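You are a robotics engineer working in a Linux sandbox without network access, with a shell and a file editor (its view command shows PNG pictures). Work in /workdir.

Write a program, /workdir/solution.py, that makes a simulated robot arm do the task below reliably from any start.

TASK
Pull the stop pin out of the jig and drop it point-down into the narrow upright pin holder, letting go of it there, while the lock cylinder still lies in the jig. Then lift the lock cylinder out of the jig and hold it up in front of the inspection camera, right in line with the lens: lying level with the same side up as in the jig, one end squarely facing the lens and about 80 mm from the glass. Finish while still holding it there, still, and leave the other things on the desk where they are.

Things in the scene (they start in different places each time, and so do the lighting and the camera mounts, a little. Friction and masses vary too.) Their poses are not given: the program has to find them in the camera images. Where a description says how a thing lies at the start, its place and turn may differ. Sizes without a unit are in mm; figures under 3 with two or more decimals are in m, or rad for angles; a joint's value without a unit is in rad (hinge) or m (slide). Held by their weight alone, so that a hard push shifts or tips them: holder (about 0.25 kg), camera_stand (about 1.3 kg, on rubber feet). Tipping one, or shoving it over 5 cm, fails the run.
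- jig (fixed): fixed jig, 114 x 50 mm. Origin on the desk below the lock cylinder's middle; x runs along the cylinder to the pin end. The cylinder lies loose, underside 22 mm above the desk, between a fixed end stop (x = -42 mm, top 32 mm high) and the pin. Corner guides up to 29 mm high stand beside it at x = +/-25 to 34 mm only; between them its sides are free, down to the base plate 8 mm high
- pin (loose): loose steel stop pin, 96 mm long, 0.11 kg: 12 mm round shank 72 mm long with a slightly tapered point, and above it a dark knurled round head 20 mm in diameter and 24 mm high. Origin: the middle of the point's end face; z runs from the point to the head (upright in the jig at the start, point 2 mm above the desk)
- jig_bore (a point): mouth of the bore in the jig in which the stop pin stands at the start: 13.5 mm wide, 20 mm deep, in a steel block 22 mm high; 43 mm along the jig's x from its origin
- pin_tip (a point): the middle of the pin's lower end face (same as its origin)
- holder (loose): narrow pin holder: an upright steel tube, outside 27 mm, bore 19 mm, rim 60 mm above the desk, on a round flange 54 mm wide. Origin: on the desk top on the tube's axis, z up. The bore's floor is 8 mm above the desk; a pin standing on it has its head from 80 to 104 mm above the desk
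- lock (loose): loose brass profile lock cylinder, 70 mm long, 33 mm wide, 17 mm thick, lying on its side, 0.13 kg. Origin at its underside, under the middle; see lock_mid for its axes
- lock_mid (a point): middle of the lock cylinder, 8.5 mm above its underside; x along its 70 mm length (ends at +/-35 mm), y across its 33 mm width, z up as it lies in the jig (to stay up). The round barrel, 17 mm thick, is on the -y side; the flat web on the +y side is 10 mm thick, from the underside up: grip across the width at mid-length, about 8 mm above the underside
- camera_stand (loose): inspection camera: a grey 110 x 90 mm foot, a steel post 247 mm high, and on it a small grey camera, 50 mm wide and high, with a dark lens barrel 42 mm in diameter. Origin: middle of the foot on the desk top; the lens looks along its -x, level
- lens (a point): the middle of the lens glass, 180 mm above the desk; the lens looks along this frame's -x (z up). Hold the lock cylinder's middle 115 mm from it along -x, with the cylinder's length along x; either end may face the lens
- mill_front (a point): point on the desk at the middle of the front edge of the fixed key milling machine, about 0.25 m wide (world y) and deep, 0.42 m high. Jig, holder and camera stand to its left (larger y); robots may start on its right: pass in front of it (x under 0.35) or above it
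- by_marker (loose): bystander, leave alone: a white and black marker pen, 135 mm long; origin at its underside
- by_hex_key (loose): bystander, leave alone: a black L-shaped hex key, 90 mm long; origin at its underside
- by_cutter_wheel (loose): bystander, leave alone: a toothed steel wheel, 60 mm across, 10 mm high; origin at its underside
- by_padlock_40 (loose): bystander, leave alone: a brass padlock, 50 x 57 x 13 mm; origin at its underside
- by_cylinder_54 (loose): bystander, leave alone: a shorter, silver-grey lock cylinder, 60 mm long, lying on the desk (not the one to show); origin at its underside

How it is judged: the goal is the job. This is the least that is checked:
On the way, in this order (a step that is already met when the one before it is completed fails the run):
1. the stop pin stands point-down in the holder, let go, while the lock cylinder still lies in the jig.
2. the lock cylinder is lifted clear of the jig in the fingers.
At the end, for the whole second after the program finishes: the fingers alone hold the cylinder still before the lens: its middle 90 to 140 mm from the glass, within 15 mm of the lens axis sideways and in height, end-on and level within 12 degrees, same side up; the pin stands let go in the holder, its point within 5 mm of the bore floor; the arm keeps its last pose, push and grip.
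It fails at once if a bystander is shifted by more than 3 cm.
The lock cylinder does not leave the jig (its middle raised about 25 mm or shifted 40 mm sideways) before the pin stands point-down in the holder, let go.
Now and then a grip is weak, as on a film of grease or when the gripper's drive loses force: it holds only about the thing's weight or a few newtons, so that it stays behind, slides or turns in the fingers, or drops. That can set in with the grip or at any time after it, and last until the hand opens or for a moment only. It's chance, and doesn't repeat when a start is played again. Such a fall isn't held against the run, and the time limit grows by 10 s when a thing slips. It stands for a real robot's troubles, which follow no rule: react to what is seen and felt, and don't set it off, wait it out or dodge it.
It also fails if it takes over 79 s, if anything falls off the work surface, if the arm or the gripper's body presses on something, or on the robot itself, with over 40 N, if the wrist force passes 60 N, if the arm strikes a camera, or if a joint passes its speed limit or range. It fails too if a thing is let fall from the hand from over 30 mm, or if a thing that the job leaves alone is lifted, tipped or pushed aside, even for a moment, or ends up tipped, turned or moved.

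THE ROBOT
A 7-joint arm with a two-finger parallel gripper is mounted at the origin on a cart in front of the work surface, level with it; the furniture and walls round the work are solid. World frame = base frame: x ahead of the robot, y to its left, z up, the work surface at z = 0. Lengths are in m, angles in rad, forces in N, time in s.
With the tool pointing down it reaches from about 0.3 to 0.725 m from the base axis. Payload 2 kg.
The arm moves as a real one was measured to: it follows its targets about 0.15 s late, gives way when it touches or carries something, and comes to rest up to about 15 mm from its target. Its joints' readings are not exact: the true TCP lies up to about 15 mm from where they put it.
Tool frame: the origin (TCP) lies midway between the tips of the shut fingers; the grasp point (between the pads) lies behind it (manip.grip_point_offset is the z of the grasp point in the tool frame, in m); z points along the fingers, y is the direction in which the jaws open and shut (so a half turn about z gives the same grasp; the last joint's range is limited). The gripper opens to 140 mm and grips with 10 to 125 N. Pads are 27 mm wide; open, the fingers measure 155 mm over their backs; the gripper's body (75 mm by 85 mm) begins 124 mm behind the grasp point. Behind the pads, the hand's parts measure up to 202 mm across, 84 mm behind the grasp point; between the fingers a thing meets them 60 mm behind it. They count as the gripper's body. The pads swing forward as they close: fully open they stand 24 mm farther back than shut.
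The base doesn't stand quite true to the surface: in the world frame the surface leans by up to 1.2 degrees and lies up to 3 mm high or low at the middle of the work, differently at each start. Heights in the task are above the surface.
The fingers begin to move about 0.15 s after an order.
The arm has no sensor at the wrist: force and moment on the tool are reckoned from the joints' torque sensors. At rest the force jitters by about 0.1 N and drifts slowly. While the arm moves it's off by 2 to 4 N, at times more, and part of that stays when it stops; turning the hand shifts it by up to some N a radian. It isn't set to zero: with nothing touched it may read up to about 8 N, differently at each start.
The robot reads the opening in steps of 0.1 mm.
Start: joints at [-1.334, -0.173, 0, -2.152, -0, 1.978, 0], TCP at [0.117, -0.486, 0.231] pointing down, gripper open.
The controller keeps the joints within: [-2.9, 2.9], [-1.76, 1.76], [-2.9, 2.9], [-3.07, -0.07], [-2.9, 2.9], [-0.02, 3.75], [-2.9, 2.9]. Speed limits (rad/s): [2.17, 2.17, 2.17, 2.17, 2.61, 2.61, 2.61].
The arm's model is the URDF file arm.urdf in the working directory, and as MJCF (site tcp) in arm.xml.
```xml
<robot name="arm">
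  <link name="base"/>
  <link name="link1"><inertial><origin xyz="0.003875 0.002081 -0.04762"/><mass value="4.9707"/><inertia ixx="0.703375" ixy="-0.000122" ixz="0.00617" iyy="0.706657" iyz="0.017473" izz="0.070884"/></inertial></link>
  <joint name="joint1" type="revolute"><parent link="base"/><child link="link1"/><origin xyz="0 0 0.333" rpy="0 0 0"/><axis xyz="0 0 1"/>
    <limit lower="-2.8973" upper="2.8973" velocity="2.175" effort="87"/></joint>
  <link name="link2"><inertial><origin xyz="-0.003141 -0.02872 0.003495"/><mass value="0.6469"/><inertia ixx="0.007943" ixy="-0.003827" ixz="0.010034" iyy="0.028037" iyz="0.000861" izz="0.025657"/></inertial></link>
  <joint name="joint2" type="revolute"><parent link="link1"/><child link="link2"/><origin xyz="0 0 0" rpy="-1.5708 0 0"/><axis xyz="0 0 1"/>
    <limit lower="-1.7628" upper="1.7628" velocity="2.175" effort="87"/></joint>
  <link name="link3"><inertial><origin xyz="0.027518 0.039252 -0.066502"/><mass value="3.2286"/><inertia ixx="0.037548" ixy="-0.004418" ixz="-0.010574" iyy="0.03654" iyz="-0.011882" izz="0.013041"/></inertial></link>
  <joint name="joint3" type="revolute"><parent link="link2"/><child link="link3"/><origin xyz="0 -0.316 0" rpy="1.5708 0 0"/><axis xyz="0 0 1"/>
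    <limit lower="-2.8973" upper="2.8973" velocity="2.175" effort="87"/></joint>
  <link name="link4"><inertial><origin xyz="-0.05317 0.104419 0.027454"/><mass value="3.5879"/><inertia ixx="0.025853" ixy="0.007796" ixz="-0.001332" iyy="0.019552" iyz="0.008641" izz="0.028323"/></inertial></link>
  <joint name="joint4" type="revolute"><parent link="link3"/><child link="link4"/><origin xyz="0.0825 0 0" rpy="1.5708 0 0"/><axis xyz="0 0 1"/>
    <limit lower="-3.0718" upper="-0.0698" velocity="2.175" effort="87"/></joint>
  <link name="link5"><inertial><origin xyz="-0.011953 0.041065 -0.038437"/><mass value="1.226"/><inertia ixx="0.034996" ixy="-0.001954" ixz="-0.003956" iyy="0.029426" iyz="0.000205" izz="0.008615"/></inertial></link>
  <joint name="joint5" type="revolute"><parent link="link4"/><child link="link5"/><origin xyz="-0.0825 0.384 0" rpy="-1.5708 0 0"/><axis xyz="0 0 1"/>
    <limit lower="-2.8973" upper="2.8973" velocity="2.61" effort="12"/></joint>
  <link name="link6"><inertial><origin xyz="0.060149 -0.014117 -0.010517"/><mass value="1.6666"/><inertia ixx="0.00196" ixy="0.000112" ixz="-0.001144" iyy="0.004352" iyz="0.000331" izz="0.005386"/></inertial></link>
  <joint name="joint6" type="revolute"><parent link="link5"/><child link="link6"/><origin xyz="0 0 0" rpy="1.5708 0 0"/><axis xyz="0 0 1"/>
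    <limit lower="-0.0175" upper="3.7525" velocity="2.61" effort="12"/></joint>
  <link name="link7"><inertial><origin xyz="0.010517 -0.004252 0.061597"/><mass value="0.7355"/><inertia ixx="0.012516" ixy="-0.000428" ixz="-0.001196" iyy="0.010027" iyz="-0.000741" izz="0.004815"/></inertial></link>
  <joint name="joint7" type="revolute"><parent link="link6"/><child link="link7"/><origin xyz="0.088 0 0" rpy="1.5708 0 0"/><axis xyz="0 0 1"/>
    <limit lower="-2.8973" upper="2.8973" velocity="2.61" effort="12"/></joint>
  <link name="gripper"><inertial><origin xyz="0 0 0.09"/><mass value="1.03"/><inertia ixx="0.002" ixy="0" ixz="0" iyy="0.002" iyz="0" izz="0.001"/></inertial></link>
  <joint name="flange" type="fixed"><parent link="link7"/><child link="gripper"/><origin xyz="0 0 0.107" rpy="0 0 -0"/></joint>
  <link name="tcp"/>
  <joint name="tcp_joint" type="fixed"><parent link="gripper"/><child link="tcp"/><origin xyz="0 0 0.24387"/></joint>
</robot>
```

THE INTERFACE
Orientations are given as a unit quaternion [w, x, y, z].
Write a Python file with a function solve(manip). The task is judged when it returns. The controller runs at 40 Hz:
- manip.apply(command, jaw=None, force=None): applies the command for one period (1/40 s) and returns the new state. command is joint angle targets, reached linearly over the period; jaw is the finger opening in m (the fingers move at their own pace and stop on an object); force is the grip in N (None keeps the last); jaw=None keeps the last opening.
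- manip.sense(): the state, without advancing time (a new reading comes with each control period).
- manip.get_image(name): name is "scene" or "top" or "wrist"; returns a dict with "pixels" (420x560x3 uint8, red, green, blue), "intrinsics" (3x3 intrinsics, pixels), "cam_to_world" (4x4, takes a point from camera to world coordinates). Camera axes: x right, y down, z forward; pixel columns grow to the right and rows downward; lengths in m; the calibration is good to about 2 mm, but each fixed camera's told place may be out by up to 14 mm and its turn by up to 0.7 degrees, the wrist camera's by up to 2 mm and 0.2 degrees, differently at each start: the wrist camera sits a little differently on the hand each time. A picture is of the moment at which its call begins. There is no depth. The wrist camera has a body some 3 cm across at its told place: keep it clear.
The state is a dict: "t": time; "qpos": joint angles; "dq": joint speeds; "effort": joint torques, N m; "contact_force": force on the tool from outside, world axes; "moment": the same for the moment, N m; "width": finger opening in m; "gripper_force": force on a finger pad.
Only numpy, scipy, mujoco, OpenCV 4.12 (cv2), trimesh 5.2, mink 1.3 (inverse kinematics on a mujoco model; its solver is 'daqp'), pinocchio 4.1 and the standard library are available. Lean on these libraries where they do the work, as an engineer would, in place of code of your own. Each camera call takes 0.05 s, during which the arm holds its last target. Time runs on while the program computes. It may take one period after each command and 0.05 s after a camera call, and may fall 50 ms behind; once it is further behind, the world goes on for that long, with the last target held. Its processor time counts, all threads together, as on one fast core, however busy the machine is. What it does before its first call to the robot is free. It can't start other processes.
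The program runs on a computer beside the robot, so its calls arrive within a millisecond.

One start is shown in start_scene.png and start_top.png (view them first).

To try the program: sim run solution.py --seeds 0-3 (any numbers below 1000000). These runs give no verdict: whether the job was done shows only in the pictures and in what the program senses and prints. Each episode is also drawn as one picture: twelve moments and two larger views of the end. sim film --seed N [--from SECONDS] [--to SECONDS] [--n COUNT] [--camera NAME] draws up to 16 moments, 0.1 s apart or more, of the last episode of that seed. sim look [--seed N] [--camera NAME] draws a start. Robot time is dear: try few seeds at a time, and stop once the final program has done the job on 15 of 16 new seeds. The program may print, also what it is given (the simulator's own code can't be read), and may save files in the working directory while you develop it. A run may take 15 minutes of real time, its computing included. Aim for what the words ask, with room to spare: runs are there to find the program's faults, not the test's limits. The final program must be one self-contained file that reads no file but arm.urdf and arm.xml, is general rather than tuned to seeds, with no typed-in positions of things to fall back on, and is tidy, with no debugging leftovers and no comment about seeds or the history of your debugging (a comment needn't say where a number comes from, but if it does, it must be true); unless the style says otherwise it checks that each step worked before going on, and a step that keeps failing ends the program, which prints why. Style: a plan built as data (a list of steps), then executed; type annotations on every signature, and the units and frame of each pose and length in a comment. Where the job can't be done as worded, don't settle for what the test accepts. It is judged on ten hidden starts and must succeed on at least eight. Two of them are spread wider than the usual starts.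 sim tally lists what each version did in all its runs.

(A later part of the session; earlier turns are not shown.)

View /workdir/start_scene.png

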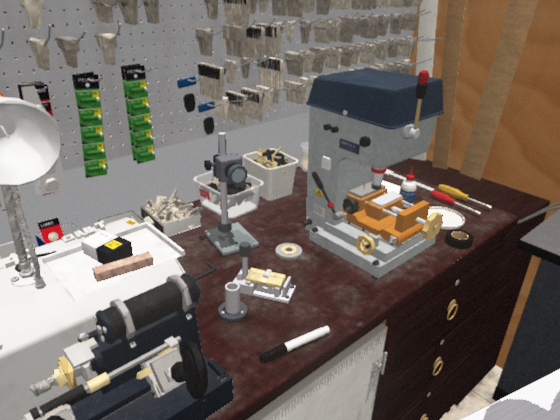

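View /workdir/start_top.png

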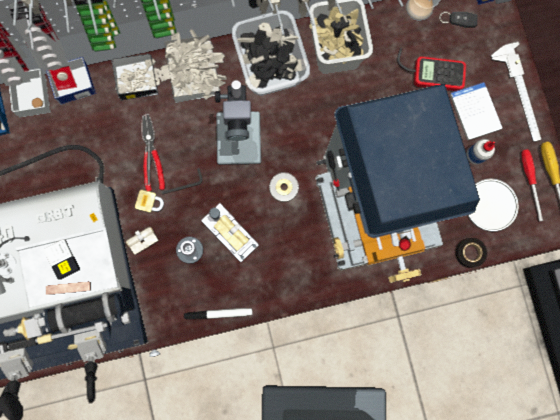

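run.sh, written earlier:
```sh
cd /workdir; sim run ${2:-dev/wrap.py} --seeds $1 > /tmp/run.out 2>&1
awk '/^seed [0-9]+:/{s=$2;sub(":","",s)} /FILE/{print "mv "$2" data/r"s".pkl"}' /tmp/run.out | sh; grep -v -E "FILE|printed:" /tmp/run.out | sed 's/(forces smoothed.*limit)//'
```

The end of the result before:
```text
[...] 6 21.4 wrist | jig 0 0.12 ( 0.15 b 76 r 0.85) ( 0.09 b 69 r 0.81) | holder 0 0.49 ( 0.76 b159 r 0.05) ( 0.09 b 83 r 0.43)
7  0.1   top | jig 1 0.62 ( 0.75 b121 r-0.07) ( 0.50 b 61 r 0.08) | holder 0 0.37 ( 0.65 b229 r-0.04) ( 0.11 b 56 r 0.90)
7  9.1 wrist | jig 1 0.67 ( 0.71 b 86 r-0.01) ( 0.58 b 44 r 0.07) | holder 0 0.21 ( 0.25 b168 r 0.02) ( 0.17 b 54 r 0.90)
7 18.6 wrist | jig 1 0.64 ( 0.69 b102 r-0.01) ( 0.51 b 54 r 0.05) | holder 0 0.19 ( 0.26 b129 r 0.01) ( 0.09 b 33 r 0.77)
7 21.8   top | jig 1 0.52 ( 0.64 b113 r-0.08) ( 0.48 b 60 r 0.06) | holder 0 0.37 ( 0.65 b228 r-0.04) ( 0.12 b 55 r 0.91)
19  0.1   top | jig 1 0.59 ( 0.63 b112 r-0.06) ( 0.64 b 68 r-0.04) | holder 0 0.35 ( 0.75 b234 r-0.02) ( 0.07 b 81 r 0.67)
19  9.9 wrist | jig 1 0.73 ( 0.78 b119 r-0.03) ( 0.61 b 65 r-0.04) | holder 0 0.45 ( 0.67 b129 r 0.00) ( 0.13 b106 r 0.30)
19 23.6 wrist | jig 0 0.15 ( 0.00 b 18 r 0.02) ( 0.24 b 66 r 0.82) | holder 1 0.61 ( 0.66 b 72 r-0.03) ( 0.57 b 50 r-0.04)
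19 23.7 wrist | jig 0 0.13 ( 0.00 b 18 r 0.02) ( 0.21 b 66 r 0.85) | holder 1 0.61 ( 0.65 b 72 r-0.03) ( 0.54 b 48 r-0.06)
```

```bash
cd /workdir; python - <<'E'
import sys;sys.path.insert(0,'dev');from ed import *
e=Ed()
e.rep("(brightness < 175) & (redness <= 0.15","(brightness < 190) & (redness <= 0.27");e.rep("at, 1).score > 0.2 ","at, 1).score > GLIMPSED ")
e.rep('''        self.pin_placed = False
''','''        self.touched: set[str] = set()  # names of the items that the fingers have reached for
        self.pin_placed = False
''')
e.rep('''        if in_place(self.views(''','''        if item.name not in self.touched or in_place(self.views(''')
e.rep('''        self.arm.preset_jaws(item.opening)
''','''        self.touched.add(item.name)
        self.arm.preset_jaws(item.opening)
''')
e.save()
s=open('dev/drop.py').read()
s=s.replace("    def hook","""    if 'roll' in c:
        g=S.Job.grasp
        S.Job.grasp=lambda s,i,y,p: g(s,i,y,p)@(S.pose((0,0,-.015),roll=.17)@S.pose((0,0,.012)) if i is S.CYLINDER else np.eye(4))
    def hook""")
open('dev/drop.py','w').write(s)
E
echo "[('carry pin',0.6,'roll'),('insert pin',0.0,'roll'),('show lock',0.5),('show lock',1.4)]" > dev/cases; rmdir data/lk* 2>/dev/null; sh dev/run.sh 8-11 dev/drop.py;  python dev/summ.py 8 9 10 11
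```

View /workdir/pics/a.png

```text
seed 8: ran (51.03 s, 3.33 s of it while the program computed)
  peaks : {'wrist_N': 7.65, 'joint_speed': 0.55}
    CASE ('show lock', 1.4)
    0.1 s  survey | 1.3 s  pass mill | 4.8 s  look over desk | 6.7 s  look at stand | 9.2 s  find pin | 9.2 s  grip pin | 13.9 s  lift pin | 16.1 s  carry pin | 17.9 s  insert pin | 20.6 s  release pin | 22.6 s  find lock | 22.6 s  grip lock | 27.4 s  lift lock | 29.6 s  show lock | 'show lock' failed: the lock cylinder slipped out of the fingers. | 32.2 s  find lock | 39.1 s  grip lock | 44.8 s  lift lock | 47.1 s  show lock | Done: the pin is in its holder and the lock cylinder is before the lens.
seed 9: ran (41.0 s, 6.42 s of it while the program computed)
  peaks : {'wrist_N': 2.8, 'joint_speed': 0.53}
    CASE ('carry pin', 0.6, 'roll')
    0.1 s  survey | 1.3 s  pass mill | 4.8 s  look over desk | 6.7 s  look at stand | 9.3 s  find pin | 9.3 s  grip pin | 13.9 s  lift pin | 16.1 s  carry pin | 'carry pin' failed: the pin slipped out of the fingers. | 17.3 s  find pin | 24.1 s  grip pin | 'grip pin' failed: the arm has no clear way to get there. | 24.1 s  find pin | 29.3 s  grip pin | 'grip pin' failed: the arm has no clear way to get there. | 29.4 s  find pin | 34.5 s  grip pin | 'grip pin' failed: the arm has no clear way to get there. | 34.6 s  find pin | 39.5 s  grip pin | Giving up: 'grip pin' failed 4 times; the arm has no clear way to get there.
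seed 10: ran (64.97 s, 4.52 s of it while the program computed)
  peaks : {'wrist_N': 5.22, 'joint_speed': 0.6}
    CASE ('insert pin', 0.0, 'roll')
    0.1 s  survey | 1.4 s  pass mill | 5.0 s  look over desk | 6.9 s  look at stand | 8.8 s  find pin | 8.8 s  grip pin | 13.5 s  lift pin | 15.6 s  carry pin | 17.4 s  insert pin | 'insert pin' failed: the pin slipped out of the fingers. | 18.1 s  find pin | 25.1 s  grip pin | 30.4 s  lift pin | 32.8 s  carry pin | 37.7 s  insert pin | 41.9 s  release pin | 'release pin' failed: the cameras do not show the pin standing in the holder. | 43.8 s  find pin | 53.6 s  find lock | 53.6 s  grip lock | 58.8 s  lift lock | 61.1 s  show lock | Done: the pin is in its holder and the lock cylinder is before the lens.
seed 11: ran (52.42 s, 3.42 s of it while the program computed)
  peaks : {'wrist_N': 5.36, 'joint_speed': 0.51}
    CASE ('show lock', 0.5)
    0.1 s  survey | 1.2 s  pass mill | 4.8 s  look over desk | 6.5 s  look at stand | 9.8 s  find pin | 9.8 s  grip pin | 15.0 s  lift pin | 17.2 s  carry pin | 19.1 s  insert pin | 21.8 s  release pin | 23.9 s  find lock | 23.9 s  grip lock | 28.9 s  lift lock | 31.2 s  show lock | 'show lock' failed: the lock cylinder slipped out of the fingers. | 32.3 s  find lock | 39.1 s  grip lock | 46.3 s  lift lock | 48.7 s  show lock | Done: the pin is in its holder and the lock cylinder is before the lens.
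seed 8 drawn, picture: /workdir/pics/film_52_8.png
seed 9 drawn, picture: /workdir/pics/film_52_9.png
seed 10 drawn, picture: /workdir/pics/film_52_10.png
seed 11 drawn, picture: /workdir/pics/film_52_11.png
4 run
8 lock in lens [-118.2    1.6   -1.6] [0.6 2.6 3.1] s0.73 clear 25@21 end 74 weak [] 
     t:JIG_W 0.70 t:HOLDE 0.85 t:STAND 0.73 t:HOOD 0.77 w:JIG_W 0.64 w:HOLDE 0.06 w:STAND 0.18 w:PIN_H 0.65 w:PIN 0.51 w:JIG 0.69 w:LOCK 0.02 t:LOCK 0.01
9 lock in lens [-323.1    3.8   56.4] [-23.5  -0.8  -1.1] s0.06 clear 47@13 end 203 weak [] 
     t:JIG_W 0.64 t:HOLDE 0.84 t:STAND 0.70 t:HOOD 0.77 w:JIG_W 0.61 w:HOLDE 0.79 w:STAND 0.75 w:PIN_H 0.05 w:PIN 0.38 t:PIN_H 0.12 t:PIN 0.34
10 lock in lens [-118.5    3.1    1.3] [-2.4  0.6  1.7] s0.60 clear 14@43 end 40 weak [] 
     t:JIG_W 0.71 t:HOLDE 0.63 t:STAND 0.71 t:HOOD 0.67 w:JIG_W 0.61 w:HOLDE 0.80 w:STAND 0.35 w:PIN_H 0.11 w:PIN 0.39 t:PIN_H 0.22 t:PIN 0.40 w:JIG 0.66 w:LOCK 0.67
11 lock in lens [-123.2   11.9    1.3] [-0.2  3.6 -1.4] s0.27 clear -2@45 end 17 weak [] 
     t:JIG_W 0.73 t:HOLDE 0.81 t:STAND 0.74 t:HOOD 0.70 w:JIG_W 0.38 w:HOLDE 0.14 w:STAND 0.12 w:PIN_H 0.74 w:PIN 0.59 w:JIG 0.72 w:LOCK -0.00 t:LOCK 0.00
```

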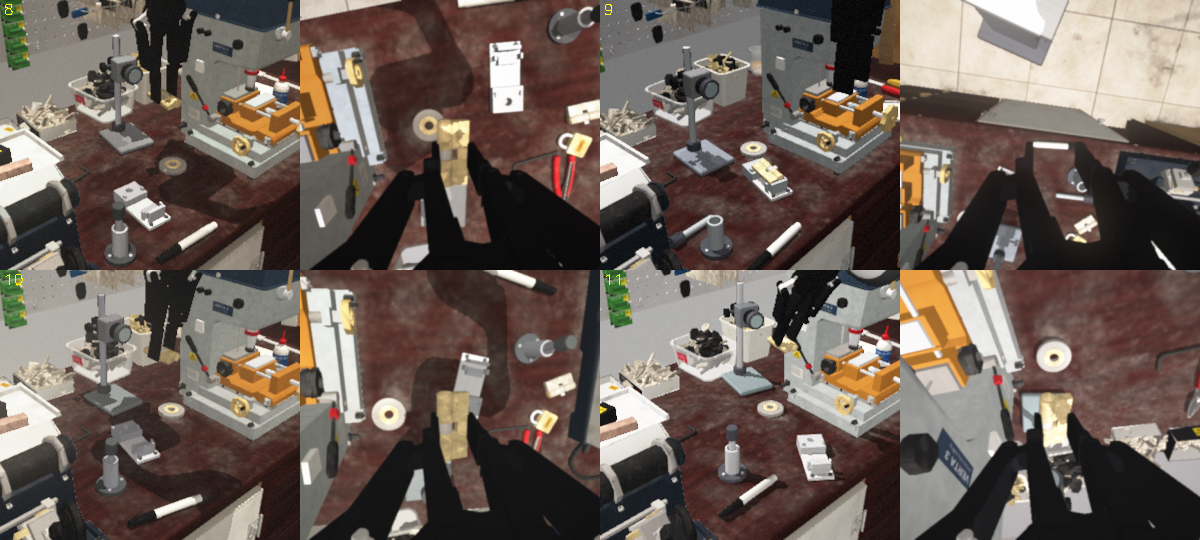

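```bash
cd /workdir; cat > dev/fin.py <<'E'
import sys,pickle;sys.path[:0]=['.','dev']
from solution import *;from viz import *
np.set_printoptions(precision=1,suppress=True,linewidth=170)
I=[]
for sd in sys.argv[1:]:
    L=pickle.load(open('data/r%s.pkl'%sd,'rb'));K=Kinematics();E=Estimate(K);E.state=L['state'];vs=[]
    for im in L['ims'][-3::2]:
        V=View(im,E.camera(im['name'],im['cam_to_world'],im['s']['qpos']),hand_blockers(L['tool'],.033));vs.append(V);I.append(label(crop(im,V,[(LOCK,L['tool']@L['held'])],400,10),sd))
    m=fit(vs,LOCK,L['tool']@L['held'],loose(.003,.003,.3,.3))
    for P in(L['tool']@L['held'],m.pose): R=np.linalg.inv(E.thing('stand')@LENS)@P;print(sd,R[:3,3]*1000,Rotation.from_matrix(R[:3,:3]).as_euler('ZYX',degrees=True),im['s']['width'])
sheet(I,4)
E
python dev/fin.py 8 10 11 1
```

View /workdir/pics/a.png

```text
8 [-115.3    0.4    0. ] [0.1 0.  0.1] 0.029344000000000002
8 [-115.     0.6   -3. ] [0.4 3.3 6.5] 0.029344000000000002
10 [-114.3    0.2   -0.2] [ 0. -0.  0.] 0.029475
10 [-114.7   -0.1    0.9] [0.5 1.  6.1] 0.029475
11 [-115.2    0.1   -0.3] [ 0.1  0.1 -0.1] 0.027510000000000003
11 [-113.2    0.5   -4.7] [-1.4  1.7  2.2] 0.027510000000000003
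1 [-115.    -0.1   -0.4] [ 0.   0.  -0.1] 0.029999
1 [-116.1   -1.4    0.9] [ 0.4 -0.3  3. ] 0.029999
```

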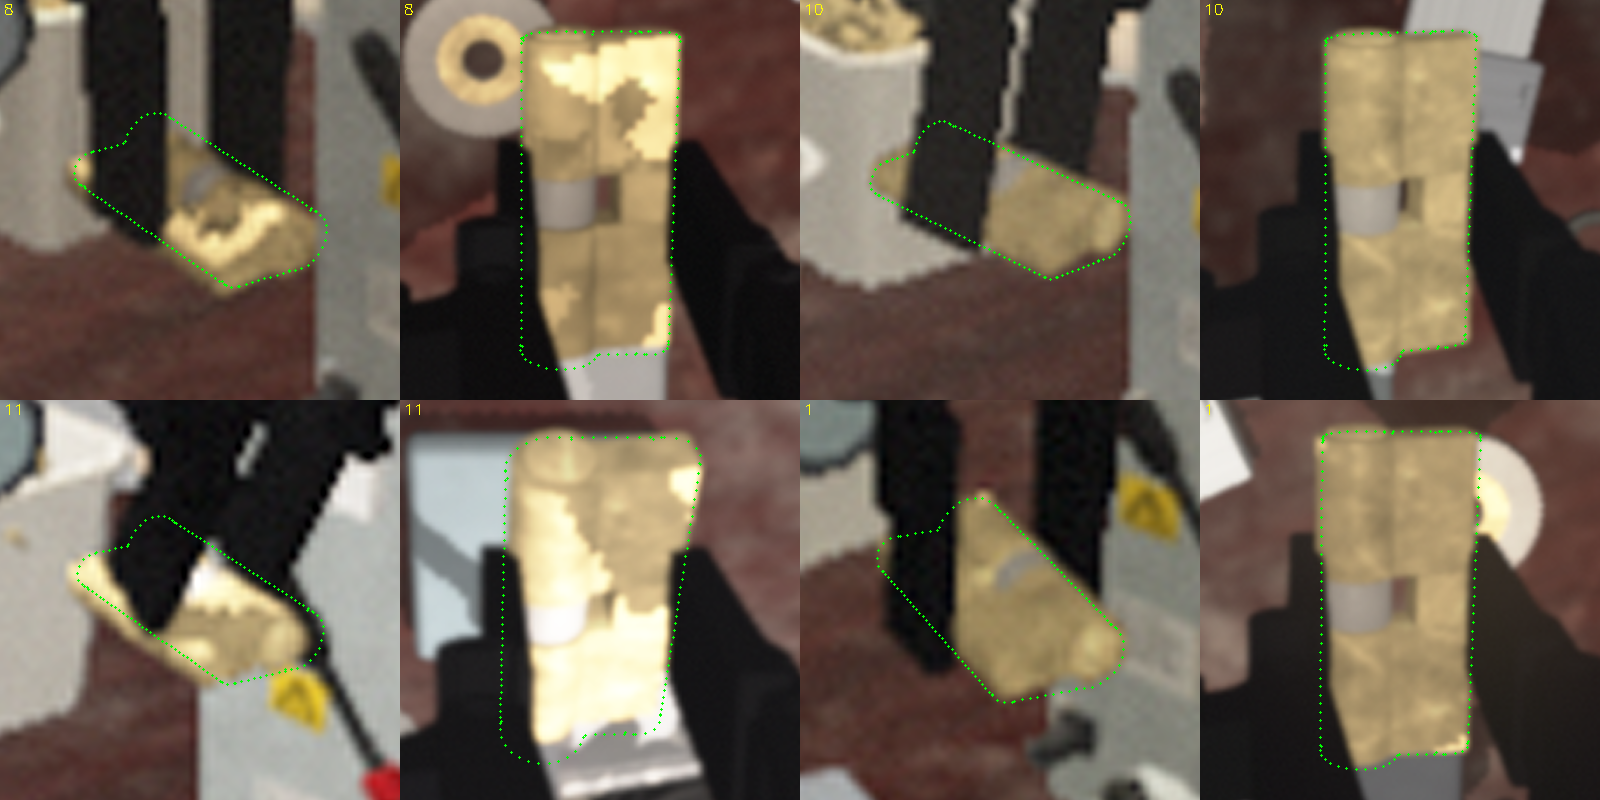

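```bash
cd /workdir; python - <<'E'
import sys;sys.path.insert(0,'dev');from ed import *
e=Ed()
e.between("        swing = np.abs(np.diff(path","        times = np.arange",'''        legs = np.abs(np.diff(path, axis=0)).max(axis=1) / self.JOINT_SPEED  # s, at full speed
        clock = np.r_[0, np.cumsum(np.maximum(legs, distance / speed / len(legs)) + 1e-6)]
        duration = max(1.875 * clock[-1], 0.35 + 2.2 * np.sqrt(distance))  # s, for a minimum-jerk profile
        spline = CubicSpline(clock / clock[-1], path)
''')
e.rep("JOINT_SPEED = 1.3","JOINT_SPEED = 1.4")
e.rep("return abs(self.arm.opening - item.width) < 0.008","return 0.55 * item.width < self.arm.opening < item.width + 0.008  # the fingers flex by some mm")
e.between("    def grasp(","    def take(",'''    def grasp(self, item: Item, yaw: float, pitch: float, roll: float = 0.0) -> Pose:
        """Tool pose (world frame) that takes the resting item as deep as the desk or the jig's plate allows.

        The hand's angles are in rad, in the jig's frame.
        """
        handle = carry(self.resting, item.handle)  # m, jig frame
        floor = 0.013 if abs(handle[0]) < 0.06 and abs(handle[1]) < 0.03 else 0.002  # m, jig frame
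        # How far (m) the lowest corner of the open fingers lies below the TCP.
        corner = PAD_HALF_WIDTH * abs(np.sin(pitch)) + (item.opening / 2 + 0.004) * abs(np.sin(roll))
        depth = np.clip((handle[2] - floor - corner) / np.cos(pitch), -0.004, item.depth)
        return self.estimate.thing("jig") @ hand_down(handle, yaw, pitch) @ pose(roll=roll) @ pose((0, 0, depth))

''')
e.between("    def grip_pin","    def lift_pin",'''    def pin_grasps(self, ways: Iterable[tuple[float, float, float]], rise: float) -> list[Pose]:
        """Tool poses (world frame) `rise` (m) above and at the pin, for the best yaw, pitch (rad, jig frame) and cost."""
        grasps = [(self.grasp(STOP_PIN, yaw, pitch), cost) for yaw, pitch, cost in ways]
        return self.choose(Option([(moved(grasp, rise * UP), STOP_PIN.opening), (grasp, STOP_PIN.opening)], cost)
                           for grasp, cost in grasps)

    def lying_pin_grasps(self, leans: Sequence[float]) -> list[Pose]:
        """The same for a lying pin, the fingers leaning towards its point by one of `leans` (rad), best the first."""
        axis = self.resting[:3, 2]  # jig frame
        return self.pin_grasps([(heading(-side * axis), -side * lean, 0.03 * abs(lean - leans[0]))
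                                for side in (1, -1) for lean in leans], 0.13)

    def pin_is_upright(self) -> bool:
        return bool(self.resting[2, 2] > 0.9)

    def pin_is_handy(self) -> bool:
        """Whether the pin is placed, or can be gripped so that the hand can stand it up."""
        try:
            return self.pin_placed or self.pin_is_upright() or bool(self.lying_pin_grasps(STANDING_UP_LEANS))
        except StepFailed:
            return False

    def lay_pin_clear(self) -> None:
        """Move a pin that fell awkwardly to a bare part of the desk, with its head towards the robot."""
        self.take(STOP_PIN, *self.lying_pin_grasps((0.0, -0.25, -0.5)), 0.04)
        self.carry_to(STOP_PIN, moved(self.arm.tool, 0.1 * UP), 0.25, rest=0)
        top, desk = self.first_top.view, self.estimate.desk()
        bare = cv2.distanceTransform(np.uint8(top.colours[..., 1] > 0.2 * top.colours[..., 0]), cv2.DIST_L2, 3)  # px
        spots = [desk @ spot @ pose(yaw=np.pi + yaw) @ STOP_PIN.lying
                 for spot in grid((0.44, 0.64), (0.12, 0.42), 0.02, 0) for yaw in (-0.1, 0.4, 0.9)]
        spine = np.outer(np.linspace(0.02, 0.11, 6), UP)  # m, pin frame
        spots.sort(key=lambda at: -top.sample(bare, top.project(carry(at, spine))[:, None]).min())
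        tools = [at @ np.linalg.inv(self.held) for at in spots[:20]]
        _, down = self.choose(Option([(moved(tool, 0.1 * UP), STOP_PIN.width), (tool, STOP_PIN.opening)], 0.001 * rank)
                              for rank, tool in enumerate(tools))
        self.set_rest_pose(down @ self.held)
        self.put_down(STOP_PIN)
        self.back_off(STOP_PIN)

    def grip_pin(self) -> None:
        if self.pin_is_upright():  # any yaw will do; best the one that keeps the wrist's bulges off the mill
            slim = heading(self.mill[:3, 0]) + 0.3 - heading(self.estimate.thing("jig")[:3, 0])
            ways = [(slim + turn, 0.0, 0.005 * abs(turn)) for turn in np.arange(-1.6, 1.7, 0.2)]
            self.take(STOP_PIN, *self.pin_grasps(ways, 0.075), 0.05)
        else:
            self.take(STOP_PIN, *self.lying_pin_grasps(STANDING_UP_LEANS), 0.04)

''')
e.rep("0.085 if self.resting[2, 2] > 0.9 else","0.085 if self.pin_is_upright() else")
e.rep("PAD_HALF_WIDTH = 0.0135  # m\n","PAD_HALF_WIDTH = 0.0135  # m\n# A lying pin is gripped with the hand leaning this much (rad); leaning it the other way then stands the pin up.\nSTANDING_UP_LEANS = (0.75, 0.6, 0.45)\n")
e.s=e.s.replace("put_back","put_down")
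e.rep('"""Set a slipping item down where it lay and let go of it, so that it can be gripped afresh."""','"""Set the item down at its rest pose and let go of it, so that it can be gripped afresh."""')
e.rep("tool[2, 3], 0, 0.09)","tool[2, 3], 0, 0.115)")
e.between('''        if not self.pin_in_holder(self.views("wrist", "scene")):''','''            raise Lost("the cameras do not show the pin standing''','''        if self.pin_in_holder(self.views("wrist", "scene")):
            return
        jig = self.estimate.thing("jig")  # the hand may hide the pin: look again with it over the jig
        self.arm.move(*self.choose(Option([(jig @ hand_down((0, aside, 0.16), 0), STOP_PIN.opening)], 0.1 * aside)
                                   for aside in (0, 0.03, 0.06)))
        if not self.pin_in_holder(self.views("scene")):
''')
e.between("    def on_show","    def lift_lock",'''    def on_show(self, held: Pose) -> Pose:
        """Tool pose (world frame) that shows the lock cylinder (`held`, tool frame) to the lens."""
        end = pose(yaw=0 if held[0, 0] > 0 else np.pi)
        return self.estimate.thing("stand") @ ON_SHOW @ end @ np.linalg.inv(held)

    def grip_lock(self) -> None:
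        """Grip across the width; the hand leans only as much as it must to keep off the mill, here and at the lens."""
        options, axis = [], self.resting[:3, 0]  # jig frame
        for side, pitch, roll in itertools.product((1, -1), (0, -0.2, -0.35, -0.5, 0.2), (0, -0.07, -0.14)):
            grasp = self.grasp(CYLINDER, heading(side * axis), pitch, roll)
            above = moved(grasp, (CLEAR_HEIGHT - grasp[2, 3]) * UP)
            shown = self.on_show(np.linalg.inv(grasp) @ self.rest_pose())
            stops = [(above, CYLINDER.opening), (grasp, CYLINDER.opening),
                     (above, CYLINDER.width), (shown, CYLINDER.width)]
            options.append(Option(stops, 0.02 * abs(pitch) + 0.12 * abs(roll) + 0.1 * (grasp[0, 0] < 0)))
        self.take(CYLINDER, *self.choose(options)[:2], 0.04)

''')
e.between("        options = [Option([(self.on_show(self.held, ease)","        wanted = target",'''        (target,) = self.choose([Option([(self.on_show(self.held), CYLINDER.width)], 0)])
''')
e.save()
s=open('dev/drop.py').read();a=s.index("    if 'roll'");b=s.index("    def hook");open('dev/drop.py','w').write(s[:a]+s[b:])
E
echo "[('carry pin',0.6)]" > dev/cases; rmdir data/lk* 2>/dev/null; sh dev/run.sh 9 dev/drop.py; sh dev/run.sh 19;  sh dev/run.sh 13-14; python dev/summ.py 9 19 13 14; cp pics/a.png pics/c.png; python dev/fin.py 9 19 13 14
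```

View /workdir/pics/c.png

```text
seed 9: ran (40.51 s, 6.63 s of it while the program computed)
  peaks : {'wrist_N': 2.78, 'joint_speed': 0.55}
    CASE ('carry pin', 0.6)
    0.1 s  survey | 1.1 s  pass mill | 4.7 s  look over desk | 6.5 s  look at stand | 8.3 s  find pin | 8.4 s  grip pin | 13.0 s  lift pin | 15.2 s  carry pin | 'carry pin' failed: the pin slipped out of the fingers. | 16.4 s  find pin | 23.5 s  grip pin | 'grip pin' failed: the arm has no clear way to get there. | 23.5 s  find pin | 28.5 s  grip pin | 'grip pin' failed: the arm has no clear way to get there. | 28.5 s  find pin | 33.6 s  grip pin | 'grip pin' failed: the arm has no clear way to get there. | 33.6 s  find pin | 39.1 s  grip pin | Giving up: 'grip pin' failed 4 times; the arm has no clear way to get there.
seed 9 drawn, picture: /workdir/pics/film_53_9.png
1 run
seed 19: ran (39.53 s, 2.55 s of it while the program computed)
  peaks : {'wrist_N': 5.93, 'joint_speed': 0.57}
    0.1 s  survey | 1.2 s  pass mill | 4.8 s  look over desk | 6.7 s  look at stand | 8.8 s  find pin | 8.8 s  grip pin | 'grip pin' failed: the fingers press the pin with only 6 N. | 13.7 s  find pin | 15.7 s  grip pin | 19.1 s  lift pin | 21.3 s  carry pin | 22.9 s  insert pin | 25.8 s  release pin | 27.9 s  find lock | 27.9 s  grip lock | 32.6 s  lift lock | 34.8 s  show lock | Done: the pin is in its holder and the lock cylinder is before the lens.
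seed 19 drawn, picture: /workdir/pics/film_54_19.png
1 run
seed 13: ran (33.29 s, 2.27 s of it while the program computed)
  peaks : {'wrist_N': 6.92, 'joint_speed': 0.55}
    0.1 s  survey | 1.1 s  pass mill | 4.6 s  look over desk | 6.3 s  look at stand | 8.4 s  find pin | 8.4 s  grip pin | 13.2 s  lift pin | 15.3 s  carry pin | 17.2 s  insert pin | 19.9 s  release pin | 21.9 s  find lock | 21.9 s  grip lock | 26.9 s  lift lock | 29.3 s  show lock | Done: the pin is in its holder and the lock cylinder is before the lens.
seed 14: ran (33.67 s, 1.95 s of it while the program computed)
  peaks : {'wrist_N': 4.75, 'joint_speed': 0.55}
    0.1 s  survey | 1.1 s  pass mill | 4.6 s  look over desk | 6.4 s  look at stand | 9.2 s  find pin | 9.2 s  grip pin | 14.1 s  lift pin | 16.1 s  carry pin | 17.9 s  insert pin | 20.6 s  release pin | 22.7 s  find lock | 22.7 s  grip lock | 27.4 s  lift lock | 29.8 s  show lock | Done: the pin is in its holder and the lock cylinder is before the lens.
seed 13 drawn, picture: /workdir/pics/film_56_13.png
seed 14 drawn, picture: /workdir/pics/film_56_14.png
2 run
9 lock in lens [-326.8    6.3   58.1] [-24.   -0.7  -1.1] s0.06 clear 47@12 end 203 weak [] 
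     t:JIG_W 0.64 t:HOLDE 0.84 t:STAND 0.70 t:HOOD 0.77 w:JIG_W 0.61 w:HOLDE 0.79 w:STAND 0.73 w:PIN_H 0.05 w:PIN 0.39 t:PIN_H 0.21 t:PIN 0.34
19 lock in lens [-115.4   -0.3    0.2] [4.4 1.  0.4] s0.34 clear 9@38 end 9 weak [13.7, 13.8] 
     t:JIG_W 0.66 t:HOLDE 0.82 t:STAND 0.72 t:HOOD 0.70 w:JIG_W 0.62 w:HOLDE 0.78 w:STAND 0.18 w:PIN_H 0.60 w:PIN 0.51 w:JIG 0.71 w:LOCK 0.70
13 lock in lens [-115.8   -0.7    1. ] [ 0.7 -0.6  2.5] s0.66 clear 10@15 end 66 weak [] 
     t:JIG_W 0.72 t:HOLDE 0.91 t:STAND 0.71 t:HOOD 0.73 w:JIG_W 0.58 w:HOLDE 0.66 w:STAND 0.41 w:PIN_H 0.57 w:PIN 0.31 w:JIG 0.64 w:LOCK 0.65
14 lock in lens [-113.4    1.     0.7] [-0.5  2.   1.8] s0.57 clear 5@26 end 100 weak [14.4, 20.7] 
     t:JIG_W 0.70 t:HOLDE 0.87 t:STAND 0.72 t:HOOD 0.73 w:JIG_W 0.63 w:HOLDE 0.78 w:STAND 0.70 w:PIN_H 0.52 w:PIN 0.31 w:JIG 0.71 w:LOCK 0.57
9 [-336.3    4.6   55.6] [-20.   -0.4   0.7] 0.044016000000000007
9 [-335.2    5.8   54. ] [-37.7  -3.8   1.5] 0.044016000000000007
19 [-114.7   -0.4    0.4] [-0.1 -0.1 -0. ] 0.029868000000000002
19 [-115.    -0.5    1.8] [-0.3  2.3  3. ] 0.029868000000000002
13 [-115.2    0.4   -0.3] [ 0.1  0.  -0. ] 0.029999
13 [-115.9    0.5    0.6] [ 0.3 -0.5  4.1] 0.029999
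14 [-114.7    0.6   -0.5] [ 0.1 -0.   0. ] 0.029868000000000002
14 [-115.     0.5    0.2] [-0.4  2.1  4.4] 0.029868000000000002
```

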